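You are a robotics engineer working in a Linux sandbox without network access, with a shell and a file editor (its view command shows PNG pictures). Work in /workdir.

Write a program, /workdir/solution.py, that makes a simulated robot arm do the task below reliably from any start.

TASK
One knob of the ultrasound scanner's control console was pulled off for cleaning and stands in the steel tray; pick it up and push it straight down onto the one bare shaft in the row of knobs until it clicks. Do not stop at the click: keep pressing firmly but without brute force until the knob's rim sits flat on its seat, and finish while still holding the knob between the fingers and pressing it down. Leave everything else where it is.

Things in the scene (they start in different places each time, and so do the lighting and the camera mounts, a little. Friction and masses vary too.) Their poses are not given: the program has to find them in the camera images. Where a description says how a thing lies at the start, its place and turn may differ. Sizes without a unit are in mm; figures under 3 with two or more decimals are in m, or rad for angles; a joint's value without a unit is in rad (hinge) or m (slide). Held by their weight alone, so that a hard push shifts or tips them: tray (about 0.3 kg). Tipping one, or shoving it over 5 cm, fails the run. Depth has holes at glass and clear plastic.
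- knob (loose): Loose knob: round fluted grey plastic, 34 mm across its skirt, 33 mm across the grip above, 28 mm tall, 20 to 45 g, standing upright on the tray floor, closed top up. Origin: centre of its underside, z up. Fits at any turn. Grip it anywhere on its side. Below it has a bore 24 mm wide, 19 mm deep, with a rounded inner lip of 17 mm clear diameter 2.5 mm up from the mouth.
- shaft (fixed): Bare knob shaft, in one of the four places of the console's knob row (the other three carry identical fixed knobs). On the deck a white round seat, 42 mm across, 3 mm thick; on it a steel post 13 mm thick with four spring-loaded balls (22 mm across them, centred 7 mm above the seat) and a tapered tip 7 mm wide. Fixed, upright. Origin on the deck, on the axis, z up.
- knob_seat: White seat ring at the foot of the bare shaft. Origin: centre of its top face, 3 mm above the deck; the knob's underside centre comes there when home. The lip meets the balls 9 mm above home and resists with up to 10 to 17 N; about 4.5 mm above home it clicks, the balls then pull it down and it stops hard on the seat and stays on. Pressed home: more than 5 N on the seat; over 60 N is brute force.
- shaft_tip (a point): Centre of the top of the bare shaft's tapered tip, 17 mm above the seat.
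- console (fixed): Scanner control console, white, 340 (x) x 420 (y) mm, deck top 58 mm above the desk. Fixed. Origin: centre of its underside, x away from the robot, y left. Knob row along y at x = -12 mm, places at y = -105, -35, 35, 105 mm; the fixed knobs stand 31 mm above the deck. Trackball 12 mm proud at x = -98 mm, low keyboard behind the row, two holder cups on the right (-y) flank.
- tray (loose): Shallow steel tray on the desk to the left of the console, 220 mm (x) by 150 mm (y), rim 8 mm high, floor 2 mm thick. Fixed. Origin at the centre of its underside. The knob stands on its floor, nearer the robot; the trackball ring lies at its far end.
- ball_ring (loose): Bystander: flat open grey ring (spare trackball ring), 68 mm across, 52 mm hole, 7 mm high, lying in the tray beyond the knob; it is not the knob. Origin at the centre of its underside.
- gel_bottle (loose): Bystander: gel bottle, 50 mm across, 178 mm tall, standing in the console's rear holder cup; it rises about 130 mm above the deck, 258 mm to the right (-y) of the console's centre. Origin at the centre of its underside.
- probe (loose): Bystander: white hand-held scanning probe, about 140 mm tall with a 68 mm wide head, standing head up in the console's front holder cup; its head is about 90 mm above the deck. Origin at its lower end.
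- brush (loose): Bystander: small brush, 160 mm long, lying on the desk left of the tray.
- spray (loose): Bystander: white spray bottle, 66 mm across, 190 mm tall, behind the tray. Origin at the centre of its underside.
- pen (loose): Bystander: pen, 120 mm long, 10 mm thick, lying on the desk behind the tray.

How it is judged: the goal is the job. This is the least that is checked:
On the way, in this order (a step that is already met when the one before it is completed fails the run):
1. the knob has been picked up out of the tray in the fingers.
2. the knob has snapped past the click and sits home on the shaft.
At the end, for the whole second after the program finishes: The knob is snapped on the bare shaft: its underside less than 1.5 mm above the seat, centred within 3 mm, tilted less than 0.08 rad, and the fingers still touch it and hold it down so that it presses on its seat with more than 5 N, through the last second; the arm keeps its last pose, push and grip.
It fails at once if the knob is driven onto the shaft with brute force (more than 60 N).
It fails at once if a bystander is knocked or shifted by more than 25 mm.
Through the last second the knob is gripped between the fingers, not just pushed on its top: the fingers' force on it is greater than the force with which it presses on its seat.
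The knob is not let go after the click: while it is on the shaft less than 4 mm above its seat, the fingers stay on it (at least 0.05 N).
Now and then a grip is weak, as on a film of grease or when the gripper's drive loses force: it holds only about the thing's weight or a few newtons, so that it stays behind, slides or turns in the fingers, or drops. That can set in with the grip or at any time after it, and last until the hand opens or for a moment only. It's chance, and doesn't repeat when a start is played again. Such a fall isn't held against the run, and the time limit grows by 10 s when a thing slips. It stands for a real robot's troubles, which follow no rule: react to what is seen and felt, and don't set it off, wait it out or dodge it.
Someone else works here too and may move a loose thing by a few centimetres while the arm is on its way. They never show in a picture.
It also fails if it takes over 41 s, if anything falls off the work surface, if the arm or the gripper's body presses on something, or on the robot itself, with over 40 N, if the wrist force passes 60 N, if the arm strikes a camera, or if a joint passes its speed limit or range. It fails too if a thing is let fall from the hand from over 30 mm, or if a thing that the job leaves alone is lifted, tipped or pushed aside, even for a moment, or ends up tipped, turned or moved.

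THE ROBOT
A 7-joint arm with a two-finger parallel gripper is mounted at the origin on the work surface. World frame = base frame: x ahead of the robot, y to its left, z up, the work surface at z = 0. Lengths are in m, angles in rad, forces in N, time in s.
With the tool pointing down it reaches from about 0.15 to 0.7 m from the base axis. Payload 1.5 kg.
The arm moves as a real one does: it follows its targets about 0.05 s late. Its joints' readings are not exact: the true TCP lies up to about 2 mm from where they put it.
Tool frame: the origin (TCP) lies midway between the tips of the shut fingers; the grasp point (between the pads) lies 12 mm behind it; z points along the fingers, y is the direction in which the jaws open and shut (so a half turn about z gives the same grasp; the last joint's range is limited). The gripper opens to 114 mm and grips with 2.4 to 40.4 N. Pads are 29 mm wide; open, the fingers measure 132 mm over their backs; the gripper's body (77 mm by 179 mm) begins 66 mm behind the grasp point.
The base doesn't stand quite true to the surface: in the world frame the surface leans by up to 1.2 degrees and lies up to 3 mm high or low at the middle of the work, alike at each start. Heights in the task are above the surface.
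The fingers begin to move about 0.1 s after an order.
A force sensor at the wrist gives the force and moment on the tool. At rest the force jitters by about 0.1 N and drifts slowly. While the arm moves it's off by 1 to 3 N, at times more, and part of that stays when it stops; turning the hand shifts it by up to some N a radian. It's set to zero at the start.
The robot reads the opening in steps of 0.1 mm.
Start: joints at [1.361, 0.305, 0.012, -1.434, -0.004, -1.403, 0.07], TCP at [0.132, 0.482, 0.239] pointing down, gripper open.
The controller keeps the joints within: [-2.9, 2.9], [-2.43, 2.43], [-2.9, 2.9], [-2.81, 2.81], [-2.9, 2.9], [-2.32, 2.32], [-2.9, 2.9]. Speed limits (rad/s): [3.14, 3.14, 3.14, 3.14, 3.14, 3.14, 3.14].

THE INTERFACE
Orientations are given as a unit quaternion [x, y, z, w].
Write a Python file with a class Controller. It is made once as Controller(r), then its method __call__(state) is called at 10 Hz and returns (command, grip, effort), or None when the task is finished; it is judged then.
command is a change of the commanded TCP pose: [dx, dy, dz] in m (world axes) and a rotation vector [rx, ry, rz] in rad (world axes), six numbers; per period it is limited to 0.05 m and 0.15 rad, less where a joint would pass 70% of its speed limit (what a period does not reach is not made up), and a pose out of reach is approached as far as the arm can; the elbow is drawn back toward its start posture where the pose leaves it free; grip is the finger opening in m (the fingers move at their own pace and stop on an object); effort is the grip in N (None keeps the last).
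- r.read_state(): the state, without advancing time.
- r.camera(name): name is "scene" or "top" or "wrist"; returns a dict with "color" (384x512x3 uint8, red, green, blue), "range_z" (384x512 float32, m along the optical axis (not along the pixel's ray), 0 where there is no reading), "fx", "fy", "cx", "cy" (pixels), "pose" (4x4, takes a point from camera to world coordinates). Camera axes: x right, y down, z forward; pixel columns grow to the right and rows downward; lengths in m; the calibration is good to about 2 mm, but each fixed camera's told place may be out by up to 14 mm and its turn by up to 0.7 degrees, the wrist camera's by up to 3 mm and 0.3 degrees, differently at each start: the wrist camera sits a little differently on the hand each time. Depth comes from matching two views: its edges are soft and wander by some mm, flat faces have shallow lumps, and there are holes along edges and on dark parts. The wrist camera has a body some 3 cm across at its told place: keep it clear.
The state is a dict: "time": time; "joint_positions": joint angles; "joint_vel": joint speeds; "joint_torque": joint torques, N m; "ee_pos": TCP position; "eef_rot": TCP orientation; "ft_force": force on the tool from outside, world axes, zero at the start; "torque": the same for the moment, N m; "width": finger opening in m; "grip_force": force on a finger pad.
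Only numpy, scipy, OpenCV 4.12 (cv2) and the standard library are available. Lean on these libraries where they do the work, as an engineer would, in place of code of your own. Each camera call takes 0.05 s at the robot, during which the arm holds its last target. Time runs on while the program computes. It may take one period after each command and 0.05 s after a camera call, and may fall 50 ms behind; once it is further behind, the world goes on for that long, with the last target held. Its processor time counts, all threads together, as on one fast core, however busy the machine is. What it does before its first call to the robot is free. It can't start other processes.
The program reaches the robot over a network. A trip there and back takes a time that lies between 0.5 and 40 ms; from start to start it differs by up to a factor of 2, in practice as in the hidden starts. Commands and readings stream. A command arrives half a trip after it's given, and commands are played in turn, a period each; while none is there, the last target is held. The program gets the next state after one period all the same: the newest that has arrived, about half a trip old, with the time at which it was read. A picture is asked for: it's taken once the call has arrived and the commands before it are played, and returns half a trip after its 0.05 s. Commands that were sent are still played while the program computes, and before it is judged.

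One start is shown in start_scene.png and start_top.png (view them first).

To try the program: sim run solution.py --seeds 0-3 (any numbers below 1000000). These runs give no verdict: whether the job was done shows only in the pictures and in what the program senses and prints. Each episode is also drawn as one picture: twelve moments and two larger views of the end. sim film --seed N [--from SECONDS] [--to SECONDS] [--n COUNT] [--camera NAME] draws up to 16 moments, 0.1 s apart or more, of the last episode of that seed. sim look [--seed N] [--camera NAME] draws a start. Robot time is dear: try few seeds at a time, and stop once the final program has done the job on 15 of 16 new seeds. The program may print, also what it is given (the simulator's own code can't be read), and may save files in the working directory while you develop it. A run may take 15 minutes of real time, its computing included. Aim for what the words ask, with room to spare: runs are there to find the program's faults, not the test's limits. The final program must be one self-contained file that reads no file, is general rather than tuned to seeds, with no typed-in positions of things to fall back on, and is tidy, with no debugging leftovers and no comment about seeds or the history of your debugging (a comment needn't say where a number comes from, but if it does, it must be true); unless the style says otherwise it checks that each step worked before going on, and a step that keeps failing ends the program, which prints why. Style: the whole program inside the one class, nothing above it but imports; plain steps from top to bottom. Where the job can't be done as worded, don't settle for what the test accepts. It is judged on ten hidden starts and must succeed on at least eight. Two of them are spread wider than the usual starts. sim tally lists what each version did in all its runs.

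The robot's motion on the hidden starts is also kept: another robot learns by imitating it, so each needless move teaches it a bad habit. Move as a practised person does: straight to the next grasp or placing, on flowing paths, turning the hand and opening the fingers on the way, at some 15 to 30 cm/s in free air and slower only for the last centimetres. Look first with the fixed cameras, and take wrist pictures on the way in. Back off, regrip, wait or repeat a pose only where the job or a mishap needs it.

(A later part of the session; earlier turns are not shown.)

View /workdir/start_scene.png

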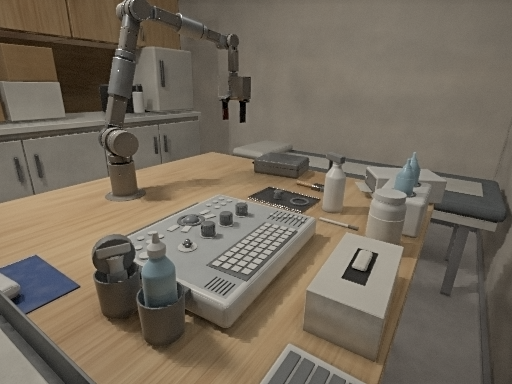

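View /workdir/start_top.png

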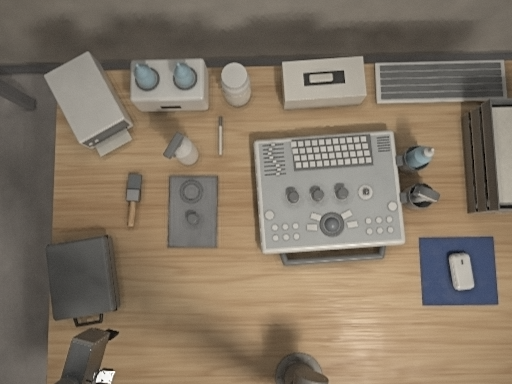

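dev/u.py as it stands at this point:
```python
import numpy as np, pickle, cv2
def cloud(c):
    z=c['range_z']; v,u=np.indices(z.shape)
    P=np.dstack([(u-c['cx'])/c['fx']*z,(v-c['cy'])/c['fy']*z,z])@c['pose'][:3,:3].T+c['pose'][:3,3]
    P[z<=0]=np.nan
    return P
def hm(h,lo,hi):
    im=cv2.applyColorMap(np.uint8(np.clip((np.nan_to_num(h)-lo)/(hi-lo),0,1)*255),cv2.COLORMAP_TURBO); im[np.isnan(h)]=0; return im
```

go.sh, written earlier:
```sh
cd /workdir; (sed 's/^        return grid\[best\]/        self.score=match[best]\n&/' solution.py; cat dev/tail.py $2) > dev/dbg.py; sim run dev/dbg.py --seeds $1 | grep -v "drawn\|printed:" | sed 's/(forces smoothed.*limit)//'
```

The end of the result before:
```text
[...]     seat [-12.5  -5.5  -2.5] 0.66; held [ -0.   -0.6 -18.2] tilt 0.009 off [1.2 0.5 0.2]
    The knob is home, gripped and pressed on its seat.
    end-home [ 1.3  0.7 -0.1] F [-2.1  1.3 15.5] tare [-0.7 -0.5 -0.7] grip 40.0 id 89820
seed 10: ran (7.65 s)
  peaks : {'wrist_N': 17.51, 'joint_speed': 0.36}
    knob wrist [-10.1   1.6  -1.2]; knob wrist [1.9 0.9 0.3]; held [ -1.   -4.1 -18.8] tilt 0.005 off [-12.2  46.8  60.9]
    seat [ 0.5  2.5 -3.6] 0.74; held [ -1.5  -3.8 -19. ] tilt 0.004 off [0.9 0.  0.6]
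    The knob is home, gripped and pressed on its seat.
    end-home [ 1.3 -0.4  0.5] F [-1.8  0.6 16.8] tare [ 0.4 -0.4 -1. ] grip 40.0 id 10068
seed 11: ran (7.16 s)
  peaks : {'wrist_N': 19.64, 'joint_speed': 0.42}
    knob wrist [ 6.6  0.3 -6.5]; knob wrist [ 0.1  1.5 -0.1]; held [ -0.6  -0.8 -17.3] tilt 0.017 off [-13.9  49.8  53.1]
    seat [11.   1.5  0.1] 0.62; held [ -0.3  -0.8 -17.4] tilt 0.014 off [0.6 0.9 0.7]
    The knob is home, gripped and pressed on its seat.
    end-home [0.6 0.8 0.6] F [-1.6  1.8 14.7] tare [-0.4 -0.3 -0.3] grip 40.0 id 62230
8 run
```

```bash
cd /workdir; cat > dev/mk.sh <<'E'
# $1 name, $2 trigger expr, $3 mode
cat > /workdir/dev/h_$1.py <<F
Dbg=Controller
class Controller(Dbg):
    on=0
    def __call__(s,st):
        if s.on==1 and '$3'=='weak': st=dict(st,grip_force=40.)
        return super().__call__(st)
    def hook(s,o,ph):
        st=s.state
        if 'carry' in ph and not hasattr(s,'t0'): s.t0=st['time']
        if s.on==0 and ($2): s.on=1; s.t1=st['time']; print('EMULATE at',st['time'])
        if s.on==1 and (o[1]>.036 or '$3'=='drop' and st['time']-s.t1>.25): s.on=2
        if s.on==1: return (o[0],o[1],2.4) if '$3'=='weak' else (o[0],.0345,o[2])
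        return o
F
E
sh dev/mk.sh A "'line' in ph" weak; sh dev/mk.sh B "'press' in ph and st['ee_pos'][2]-s.home[2]<.003" weak; sh dev/mk.sh C "'carry' in ph" drop; sh dev/mk.sh D "'carry' in ph and st['time']-s.t0>.15+int(s.id)%7*.2" drop
sh dev/go.sh 4 dev/h_A.py; sh dev/go.sh 5 dev/h_B.py; sh dev/go.sh 6 dev/h_C.py; cp dev/p_52416.pkl dev/q8.pkl; sh dev/go.sh 7-11 dev/h_D.py; tail -n +52 dev/log_32451.txt
cd dev; python3 -c "
from u import *
c=pickle.load(open('q8.pkl','rb'))[4]; P=cloud(c); s=np.s_[180:310,220:360]; z=np.nanmedian(P[240:250,280:290,2])
cv2.imwrite('a.png',cv2.resize(np.hstack([c['color'][s][...,::-1],hm(P[s][...,2]-z,-.01,.01)]),None,fx=4,fy=4,interpolation=0))"
```

View /workdir/dev/a.png

```text
seed 4: ran (18.93 s)
  peaks : {'wrist_N': 22.36, 'joint_speed': 0.32}
    knob wrist [ 0.3 -0.8  7.4]; knob wrist [1.1 0.2 0.4]; held [ -0.6  -2.3 -19.2] tilt 0.031 off [-12.6  32.3  60.3]
    seat [ 8.  -0.5 -2.8] 0.77; EMULATE at 4.1167
    held [ -2.4  -2.1 -32.5] tilt 0.078 off [ 0.3 -0.1  9.1]
    The press felt sliding, with the knob 9.1 mm above its seat.
    held [ -4.5   3.1 -15.3] tilt 0.443 off [ 1.3  0.  12.7]
    The press felt sliding, with the knob 12.7 mm above its seat.
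    held [ -4.2   0.5 -16.2] tilt 0.262 off [ 2.6 -0.6  4.4]
    The press felt firm, with the knob 4.5 mm above its seat.
    held [ -4.4   0.6 -16.2] tilt 0.264 off [ 2.4 -0.5  4.5]
    The press felt firm, with the knob 4.5 mm above its seat.
    held [ -4.1   0.4 -16.3] tilt 0.262 off [ 2.6 -0.8  4.5]
    The press felt blocked, with the knob 4.5 mm above its seat.
    Stopped: the knob will not sit pressed on its seat
    end-home [-0.  -0.1  4.5] F [-0.9  0.3 20.6] tare [ 0.9 -0.4  0.1] grip 38.4 id 19729
1 run
seed 5: ran (10.67 s)
  peaks : {'wrist_N': 16.91, 'joint_speed': 0.31}
    knob wrist [-4.9 -2.9  9.8]; knob wrist [0.5 0.5 0.1]; held [ -0.7  -1.3 -18.1] tilt 0.010 off [-18.5  52.2  59.4]
    seat [-1.   0.  -2.3] 0.57; EMULATE at 5.6667
    held [ -0.5  -1.5 -23.1] tilt 0.008 off [ 1.2 -0.2  0.6]
    The press felt sliding, with the knob 0.6 mm above its seat.
    held [  1.1  -1.3 -12.8] tilt 0.001 off [-0.5 -2.   0.6]
    The knob is home, gripped and pressed on its seat.
    end-home [ 0.1  0.2 -0.4] F [-1.8  3.5 16.1] tare [-0.6  0.1 -0.5] grip 40.0 id 32451
1 run
seed 6: ran (11.87 s)
  peaks : {'wrist_N': 18.56, 'joint_speed': 0.45}
    knob wrist [2.9 5.8 1.9]; knob wrist [0.6 0.  0.2]; EMULATE at 2.7083
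    LOW FORCE 2.9083 carry/glide
    The knob is not in the fingers: looking for it.
    knob wrist [ -9.5  11.5 -35.4]; knob wrist [ 0.   0.3 -0. ]; knob wrist [-1.8  1.1 -0.2]; held [  1.   -1.3 -16. ] tilt 0.003 off [-9.2 45.3 56.5]
    seat [0.5 8.  0. ] 0.71; held [  1.   -0.9 -16.2] tilt 0.003 off [ 0.7 -0.9  0.3]
    The knob is home, gripped and pressed on its seat.
    end-home [ 1.  -0.9  0.1] F [-1.4  0.5 16.1] tare [-0.2 -0.1 -0. ] grip 40.0 id 69834
1 run
seed 7: ran (13.38 s)
  peaks : {'wrist_N': 16.01, 'joint_speed': 0.46}
    knob wrist [-1.9  4.7  3.5]; knob wrist [ 0.6 -0.4  0.1]; EMULATE at 3.5167
    LOW FORCE 3.7167 carry/glide
    The knob is not in the fingers: looking for it.
    knob wrist [-16.8  58.7 -91.6]; knob wrist [-0.3  0.6 -0.1]; knob wrist [-4.5 -1.9 -0.3]; held [  3.2  -2.9 -17.7] tilt 0.014 off [-7.4 48.4 57.1]
    seat [-2.5  5.5 -1.5] 0.74; held [  3.2  -3.1 -19.9] tilt 0.021 off [ 2.3 -2.   0.5]
    The knob is home, gripped and pressed on its seat.
    end-home [ 2.  -1.7 -1.7] F [ 1.2  0.8 15.8] tare [-0.4  0.  -0.1] grip 40.0 id 38698
seed 8: ran (6.67 s)
  peaks : {'wrist_N': 5.3, 'joint_speed': 0.39}
    knob wrist [-5.9  8.5 -1.2]; knob wrist [0.7 0.6 0. ]; EMULATE at 2.9333
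    LOW FORCE 3.1333 carry/glide
    The knob is not in the fingers: looking for it.
    knob wrist None; knob top None; knob wrist None; knob top None; knob wrist None; knob top None; Stopped: the knob was lost and is nowhere to be seen standing upright
    id 52416
seed 9: ran (7.33 s)
  peaks : {'wrist_N': 5.16, 'joint_speed': 0.32}
    knob wrist [-19.9  -2.2  -0.5]; knob wrist [ 0.7 -0.4 -0.3]; EMULATE at 3.5167
    LOW FORCE 3.7167 carry/glide
    The knob is not in the fingers: looking for it.
    knob wrist None; knob top None; knob wrist None; knob top None; knob wrist None; knob top None; Stopped: the knob was lost and is nowhere to be seen standing upright
    id 89820
seed 10: ran (6.87 s)
  peaks : {'wrist_N': 4.87, 'joint_speed': 0.36}
    knob wrist [-10.1   1.6  -1.2]; knob wrist [1.9 0.9 0.3]; EMULATE at 3.0333
    LOW FORCE 3.2333 carry/glide
    The knob is not in the fingers: looking for it.
    knob wrist None; knob top None; knob wrist None; knob top None; knob wrist None; knob top None; Stopped: the knob was lost and is nowhere to be seen standing upright
    id 10068
seed 11: ran (11.05 s)
  peaks : {'wrist_N': 20.0, 'joint_speed': 0.45}
    knob wrist [ 6.6  0.3 -6.5]; knob wrist [ 0.1  1.5 -0.1]; EMULATE at 2.6333
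    LOW FORCE 2.8333 carry/glide
    The knob is not in the fingers: looking for it.
    knob wrist [-11.4  35.7 -72.3]; knob wrist [-0.3  0.4  0.1]; knob wrist [-1.5 -1.6  0.1]; held [  1.   -1.1 -16.9] tilt 0.017 off [-17.2  54.2  49.5]
    seat [11.  -0.5  0.1] 0.61; held [  0.4  -0.8 -17. ] tilt 0.006 off [-0.3  2.6  0.7]
    The knob is home, gripped and pressed on its seat.
    end-home [0.2 2.  0.5] F [-1.1  2.2 14.7] tare [ 0.3 -0.8 -0.2] grip 40.0 id 62230
5 run
4.97 [505.9 -18.8  80.9] [505.9 -18.7  84.9] F[-0.2 -0.1 -0.7] w32.0 g40.0 v25 fit/press
5.07 [505.9 -18.8  78.4] [506.2 -19.1  82.6] F[ 0.3  0.  -0.3] w32.0 g40.0 v25 fit/press
5.17 [505.9 -18.8  75.9] [506.3 -19.1  80.1] F[ 0.7 -0.5  0. ] w32.0 g40.0 v25 fit/press
5.27 [505.8 -18.8  73.4] [506.1 -19.3  77.5] F[ 0.4 -0.4 -0.3] w32.0 g40.0 v25 fit/press
5.37 [505.8 -18.8  70.9] [506.6 -19.9  76.5] F[ 0.6 -0.2  8.4] w32.0 g40.0 v25 fit/press
5.47 [505.8 -18.7  69. ] [506.9 -20.2  75.9] F[-0.3  0.1 13.8] w32.0 g40.0 v19 fit/press
5.57 [505.7 -18.7  66.5] [506.8 -20.   72.8] F[ 0.8 -0.8  3.7] w32.0 g40.0 v25 fit/press
5.67 [505.7 -18.7  64.2] [506.3 -19.7  68.2] F[ 0.2 -0.8  1.2] w32.0 g40.0 v23 fit/press
5.77 [505.7 -18.7  62.7] [506.5 -19.7  66.9] F[ 0.4 -0.3  5.5] w32.8 g40.0 v16 fit/press
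5.87 [505.6 -18.7  61.1] [506.4 -19.7  64.9] F[ 0.3 -0.6  5.5] w32.8 g40.0 v16 fit/press
pic 4 wrist
5.97 [505.7 -18.7  62.3] [506.4 -19.7  63.4] F[ 0.2 -0.5  5.4] w32.8 g40.0 v12 fit/regrip_in_touch/ease_off/nudge
6.12 [505.7 -18.7  63.4] [506.4 -19.7  62.4] F[ 0.4 -0.2  5.1] w32.8 g40.0 v12 fit/regrip_in_touch/ease_off/nudge
6.22 [505.7 -18.7  63.4] [506.4 -19.7  62. ] F[ 0.4 -0.3  5.3] w32.8 g40.0 v0 fit/regrip_in_touch/nudge
6.33 [505.7 -18.7  63.4] [506.4 -19.7  61.8] F[ 0.2 -0.2  5.5] w32.8 g40.0 v0 fit/regrip_in_touch/nudge
6.42 [505.7 -18.7  65.4] [506.4 -19.7  61.5] F[ 0.6 -0.2  5.4] w32.8 g40.0 v19 fit/regrip_in_touch/nudge
6.53 [505.7 -18.7  67.3] [506.2 -19.7  61.7] F[ 1.5 -0.8 -0.2] w32.8 g40.0 v19 fit/regrip_in_touch/nudge
6.62 [505.8 -18.7  69.3] [505.5 -19.7  62.4] F[ 3.1 -0.7 -5.2] w32.9 g40.0 v19 fit/regrip_in_touch/nudge
6.72 [505.8 -18.8  71.2] [504.7 -19.   64.8] F[ 2.7 -1.1 -4.2] w32.8 g40.0 v19 fit/regrip_in_touch/nudge
6.83 [504.7 -19.4  71.2] [504.  -18.4  67.4] F[ 3.  -0.1 -5.2] w32.7 g40.0 v12 fit/regrip_in_touch/nudge
6.92 [503.6 -20.   71.2] [503.8 -18.2  69.6] F[ 2.4  0.8 -5.5] w32.7 g40.0 v12 fit/regrip_in_touch/nudge
7.03 [502.5 -20.6  71.2] [504.1 -18.6  71.2] F[ 2.4  1.3 -5.2] w32.6 g40.0 v12 fit/regrip_in_touch/nudge
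7.12 [501.4 -21.2  71.3] [504.  -18.8  71.8] F[ 2.8  1.8 -4.8] w32.7 g40.0 v12 fit/regrip_in_touch/nudge
7.22 [501.  -21.4  71.3] [503.7 -19.1  72.1] F[ 4.2  2.7 -5.2] w32.9 g40.0 v5 fit/regrip_in_touch/nudge
7.33 [500.5 -21.6  71.3] [502.3 -19.9  72.1] F[ 3.5  3.  -4.3] w36.2 g40.0 v5 fit/regrip_in_touch/nudge
7.42 [500.1 -21.9  71.3] [501.6 -20.4  72.1] F[ 3.6  3.2 -3.8] w37.9 g40.0 v5 fit/regrip_in_touch/nudge
7.53 [499.7 -22.1  71.3] [501.  -21.1  72.1] F[ 3.6  3.4 -3.6] w39.5 g40.0 v5 fit/regrip_in_touch/nudge
7.62 [499.2 -22.3  71.3] [500.6 -21.4  72.1] F[ 3.8  3.4 -3.9] w40.4 g2.4 v5 fit/regrip_in_touch/nudge
7.72 [498.8 -22.6  71.3] [500.1 -21.7  72.1] F[ 3.8  3.5 -4. ] w41.4 g2.4 v5 fit/regrip_in_touch/nudge
7.83 [498.3 -22.8  71.3] [499.7 -22.   72.1] F[ 3.7  3.6 -3.9] w42.4 g2.4 v5 fit/regrip_in_touch/nudge
7.92 [497.9 -23.1  71.3] [499.2 -22.2  72.1] F[ 3.9  3.5 -3.9] w43.5 g2.4 v5 fit/regrip_in_touch/nudge
8.03 [498.8 -22.6  71.3] [498.8 -22.5  72.1] F[ 4.   3.9 -3.7] w44.5 g2.4 v10 fit/regrip_in_touch/nudge
8.12 [499.7 -22.1  71.3] [498.9 -22.4  72.1] F[ 4.   3.7 -3.5] w44.4 g2.5 v10 fit/regrip_in_touch/nudge
8.22 [500.5 -21.6  71.3] [499.2 -22.3  72. ] F[ 3.9  3.4 -2.5] w43.8 g2.4 v10 fit/regrip_in_touch/nudge
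8.32 [501.4 -21.2  71.3] [499.5 -22.2  72. ] F[ 4.   3.2 -2.7] w42.9 g2.4 v10 fit/regrip_in_touch/nudge
8.43 [501.4 -21.2  71.3] [500.1 -21.8  72.1] F[ 4.5  2.8 -4.9] w41.6 g2.4 v0 fit/regrip_in_touch/close/nudge
8.53 [501.4 -21.2  71.3] [502.7 -20.2  72.2] F[ 7.7  4.  -6.4] w34.1 g4.1 v0 fit/regrip_in_touch/close/nudge
8.62 [503.6 -20.   71.2] [503.2 -19.9  72.4] F[ 7.3  4.1 -5.5] w32.0 g39.8 v25 fit/regrip_in_touch/nudge
8.72 [505.8 -18.8  71.2] [503.2 -19.8  72.5] F[ 6.2  3.  -9. ] w32.0 g39.8 v25 fit/regrip_in_touch/nudge
8.82 [506.1 -18.6  68.7] [504.1 -20.1  73.9] F[ 3.4  2.6 -3.1] w31.8 g40.0 v25 fit/press
8.93 [506.1 -18.5  67.1] [504.2 -20.   73.7] F[1.1 2.8 5. ] w31.8 g40.0 v16 fit/press
9.03 [506.1 -18.3  66.5] [504.2 -19.9  73.5] F[ 0.   3.3 11.4] w31.8 g40.0 v6 fit/press
9.12 [506.1 -18.2  66.4] [504.2 -19.9  73.5] F[-1.1  3.5 13.8] w31.8 g40.0 v2 fit/press
9.22 [506.  -18.   66.4] [504.2 -19.9  73.5] F[-1.6  3.5 14.8] w31.8 g40.0 v2 fit/press
pic 5 wrist
9.32 [506.  -18.   66.4] [504.2 -19.9  73.5] F[-1.8  3.5 16.1] w31.8 g40.0 v0
```

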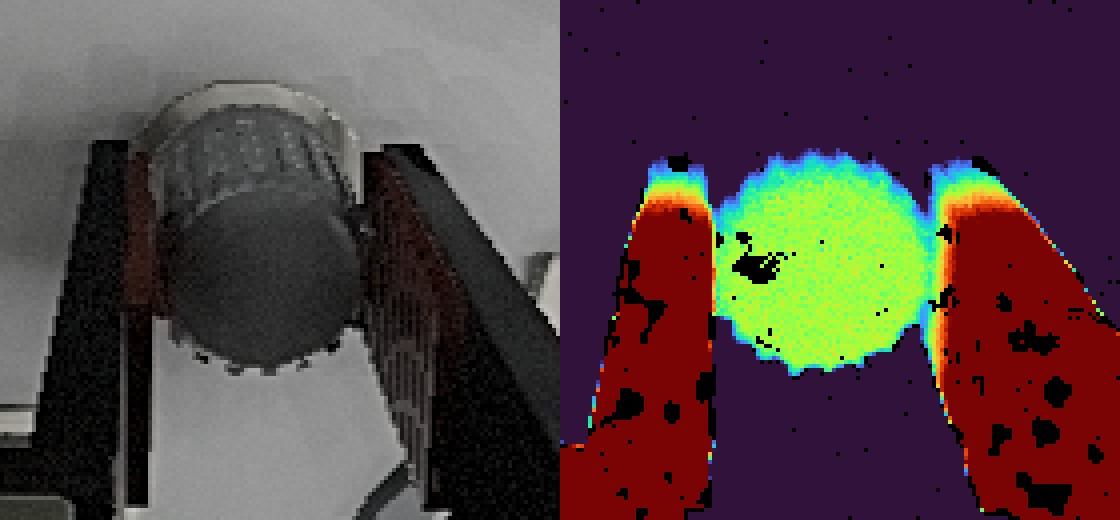

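```bash
cd /workdir/dev; sed -n 50,105p log_19729.txt; python3 -c "
from u import *
L=lambda i:pickle.load(open(f'p_{i}.pkl','rb'))
r=[np.hstack([L(i)[k]['color'] for i in (52416,89820,10068)]) for k in (3,8)]
r.append(np.hstack([cv2.resize(L(19729)[k]['color'][170:298,200:371],(512,384)) for k in (4,5,6)]))
cv2.imwrite('a.png',np.vstack(r)[...,::-1])"
```

View /workdir/dev/a.png

```text
4.77 [554.7 105.1  83.2] [554.3 107.4  89.8] F[ 0.9 -0.4  0.1] w32.5 g40.0 v25 fit/press
4.87 [554.7 105.1  80.7] [554.6 104.8  84.5] F[ 0.7  1.  -0.1] w32.5 g40.0 v25 fit/press
4.97 [554.6 105.2  78.2] [555.1 104.3  82.3] F[ 0.   0.6 -0.5] w32.5 g40.0 v25 fit/press
5.07 [554.6 105.2  75.7] [555.  105.1  80. ] F[0.1 1.2 0.5] w32.5 g40.0 v25 fit/press
5.17 [554.6 105.2  73.2] [556.1 104.6  78.8] F[0.5 0.9 4.4] w32.5 g40.0 v25 fit/press
5.27 [554.5 105.2  70.7] [556.  104.5  76.4] F[0.8 0.4 4.8] w32.5 g40.0 v25 fit/press
5.37 [554.5 105.2  68.2] [555.9 104.5  73.6] F[0.4 1.  4.4] w32.5 g40.0 v25 fit/press
5.47 [554.4 105.3  65.7] [555.7 104.5  70.7] F[1.2 0.8 4.4] w32.5 g40.0 v25 fit/press
5.57 [554.4 105.3  63.9] [555.6 104.6  67.9] F[1.9 1.3 4.7] w32.5 g40.0 v18 fit/press
5.67 [554.4 105.3  62.1] [555.3 104.7  65.5] F[2.  1.  4.6] w32.5 g40.0 v18 fit/press
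5.77 [554.4 105.3  60.3] [555.1 104.8  63.6] F[2.1 1.2 4.6] w32.5 g40.0 v18 fit/press
pic 4 wrist
5.87 [554.4 105.3  61. ] [554.9 104.8  61.7] F[2.3 1.2 4.4] w32.5 g40.0 v7 fit/regrip/ease_off/nudge
6.02 [554.4 105.3  61.7] [554.7 104.8  60.5] F[2.3 1.7 4.6] w32.5 g40.0 v7 fit/regrip/ease_off/nudge
6.12 [554.4 105.3  61.7] [554.5 104.8  60.1] F[2.4 1.6 4.3] w32.5 g40.0 v0 fit/regrip/release/nudge
6.22 [554.4 105.3  61.7] [554.4 104.8  59.9] F[2.6 2.  5.8] w32.0 g40.0 v0 fit/regrip/release/nudge
6.32 [554.4 105.3  61.7] [551.8 103.4  59.8] F[-0.6  0.3  8. ] w39.1 g4.1 v0 fit/regrip/release/nudge
6.42 [551.6 103.5  69. ] [548.2 101.6  60.2] F[-3.6 -0.3 10.4] w47.3 g5.2 v80 fit/regrip/glide
6.52 [548.8 101.8  75.4] [548.4 101.6  61. ] F[ 0.4  0.9 -1.1] w48.8 g0.0 v76 fit/regrip/glide
6.62 [548.4 101.5  77.3] [547.  100.6  68.3] F[ 0.2  0.6 -0.2] w49.0 g0.0 v26 fit/regrip/glide
6.72 [547.8 101.1  76.9] [545.8  99.8  74.2] F[ 0.3  0.4 -0.1] w49.0 g0.0 v0 fit/regrip/close/nudge
6.82 [547.8 101.1  76.9] [546.6 100.6  76.5] F[ 0.3  0.9 -0.3] w49.0 g0.0 v0 fit/regrip/close/nudge
6.92 [547.8 101.1  76.9] [548.5 101.2  77.4] F[0.6 0.5 0.1] w42.0 g0.0 v0 fit/regrip/close/nudge
7.02 [547.8 101.1  76.9] [548.2 101.1  78.1] F[ 0.4  0.2 -0.4] w37.3 g36.4 v0 fit/regrip/close/nudge
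7.12 [547.8 101.1  76.9] [548.3 101.3  78.5] F[ 0.3  0.3 -0.6] w37.3 g36.4 v0 fit/regrip/close/nudge
7.22 [547.8 101.1  76.9] [548.7 101.3  78.9] F[-0.   0.  -0.3] w37.3 g36.5 v0 fit/regrip/close/nudge
7.32 [547.8 101.1  76.9] [549.  101.2  79.2] F[-0.4 -0.   0.3] w37.3 g36.4 v0 fit/regrip/close/nudge
7.42 [547.8 101.1  76.9] [549.5 101.3  79.5] F[-1.   0.1  0.2] w37.3 g36.4 v0 fit/regrip/close/nudge
pic 5 wrist
7.52 [547.8 101.1  78.4] [550.  101.4  79.8] F[-1.7 -0.2  0.4] w37.3 g36.4 v15 fit/regrip/ease_off/nudge
7.67 [547.9 101.1  79.8] [550.6 101.6  80.4] F[-1.3  0.1  0.6] w37.3 g36.4 v15 fit/regrip/ease_off/nudge
7.78 [547.9 101.1  79.8] [550.7 101.7  81.4] F[-0.3 -0.2 -0.4] w37.3 g36.4 v0 fit/regrip/release/nudge
7.88 [547.9 101.1  79.8] [550.9 102.1  82.1] F[ 0.6  0.5 -0.3] w37.3 g36.5 v0 fit/regrip/release/nudge
7.97 [547.9 101.1  79.8] [551.1 102.2  82.3] F[ 0.4  0.8 -0.4] w44.3 g0.0 v0 fit/regrip/release/nudge
8.07 [551.  102.2  78.1] [551.1 102.1  82.4] F[ 0.4  0.5 -0.3] w48.5 g0.0 v38 fit/regrip/glide
8.18 [551.  102.2  78.1] [551.6 102.3  82.9] F[-0.5 -0.1 -0.1] w49.0 g0.0 v11 fit/regrip/glide
8.28 [551.  102.2  78.1] [554.7 103.1  83.1] F[0.4 0.8 0. ] w49.0 g0.0 v14 fit/regrip/glide
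8.38 [551.  102.2  78.1] [554.3 103.   82.9] F[0.1 0.6 0.3] w49.0 g0.0 v13 fit/regrip/glide
8.47 [551.6 102.3  78.6] [553.9 102.9  80.9] F[0.1 0.7 0.1] w49.0 g0.0 v0 fit/regrip/close/nudge
8.57 [551.6 102.3  78.6] [552.4 102.5  79.1] F[-0.1  0.2 -0.4] w49.0 g0.0 v0 fit/regrip/close/nudge
8.68 [551.6 102.3  78.6] [551.8 102.3  78.3] F[0.8 0.3 0.2] w42.0 g0.3 v0 fit/regrip/close/nudge
8.78 [551.6 102.3  76.1] [551.  101.8  77.9] F[-0.6  0.1  1.6] w34.6 g38.0 v25 fit/press
8.88 [551.6 102.3  73.6] [551.3 101.9  77.1] F[-1.   0.   3.3] w34.6 g38.0 v25 fit/press
8.97 [551.4 102.4  71.1] [551.4 102.1  75.6] F[-2.5  0.2 10.2] w34.6 g38.8 v25 fit/press
9.07 [550.9 102.5  69.3] [551.5 102.2  75.2] F[-4.2  0.4 14.8] w34.6 g39.1 v18 fit/press
9.18 [550.9 102.5  67. ] [553.5 101.   72.9] F[-0.7  0.1 11.6] w34.6 g38.2 v23 fit/press
9.28 [550.8 102.5  65.8] [553.8 100.8  72.7] F[-1.8 -0.  18.1] w34.6 g38.3 v12 fit/press
9.38 [550.6 102.5  66.8] [554.  100.6  72.5] F[-2.8  0.2 21.3] w34.5 g38.3 v11 fit/press
9.47 [550.3 102.6  68.1] [554.1 100.5  72.4] F[-3.1  0.2 22.3] w34.5 g38.4 v13 fit/press
9.57 [550.1 102.6  69.3] [554.1 100.5  72.4] F[-2.8  0.2 22.3] w34.5 g38.4 v13 fit/press
9.68 [550.1 102.6  70. ] [554.1 100.5  72.5] F[-1.7  0.2 19.1] w34.5 g38.3 v7 fit/press
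9.78 [550.1 102.6  70.4] [554.1 100.6  72.5] F[-1.1  0.1 17.4] w34.5 g38.2 v4 fit/press
9.88 [550.1 102.6  70.7] [554.  100.6  72.5] F[-0.8  0.3 16.7] w34.5 g38.2 v3 fit/press
pic 6 wrist
9.97 [550.1 102.6  70.9] [554.  100.6  72.5] F[-0.5  0.2 16.2] w34.5 g38.2 v2 fit/press
10.12 [550.1 102.6  71.1] [554.  100.6  72.5] F[-0.5  0.3 16. ] w34.5 g38.2 v2 fit/press
```

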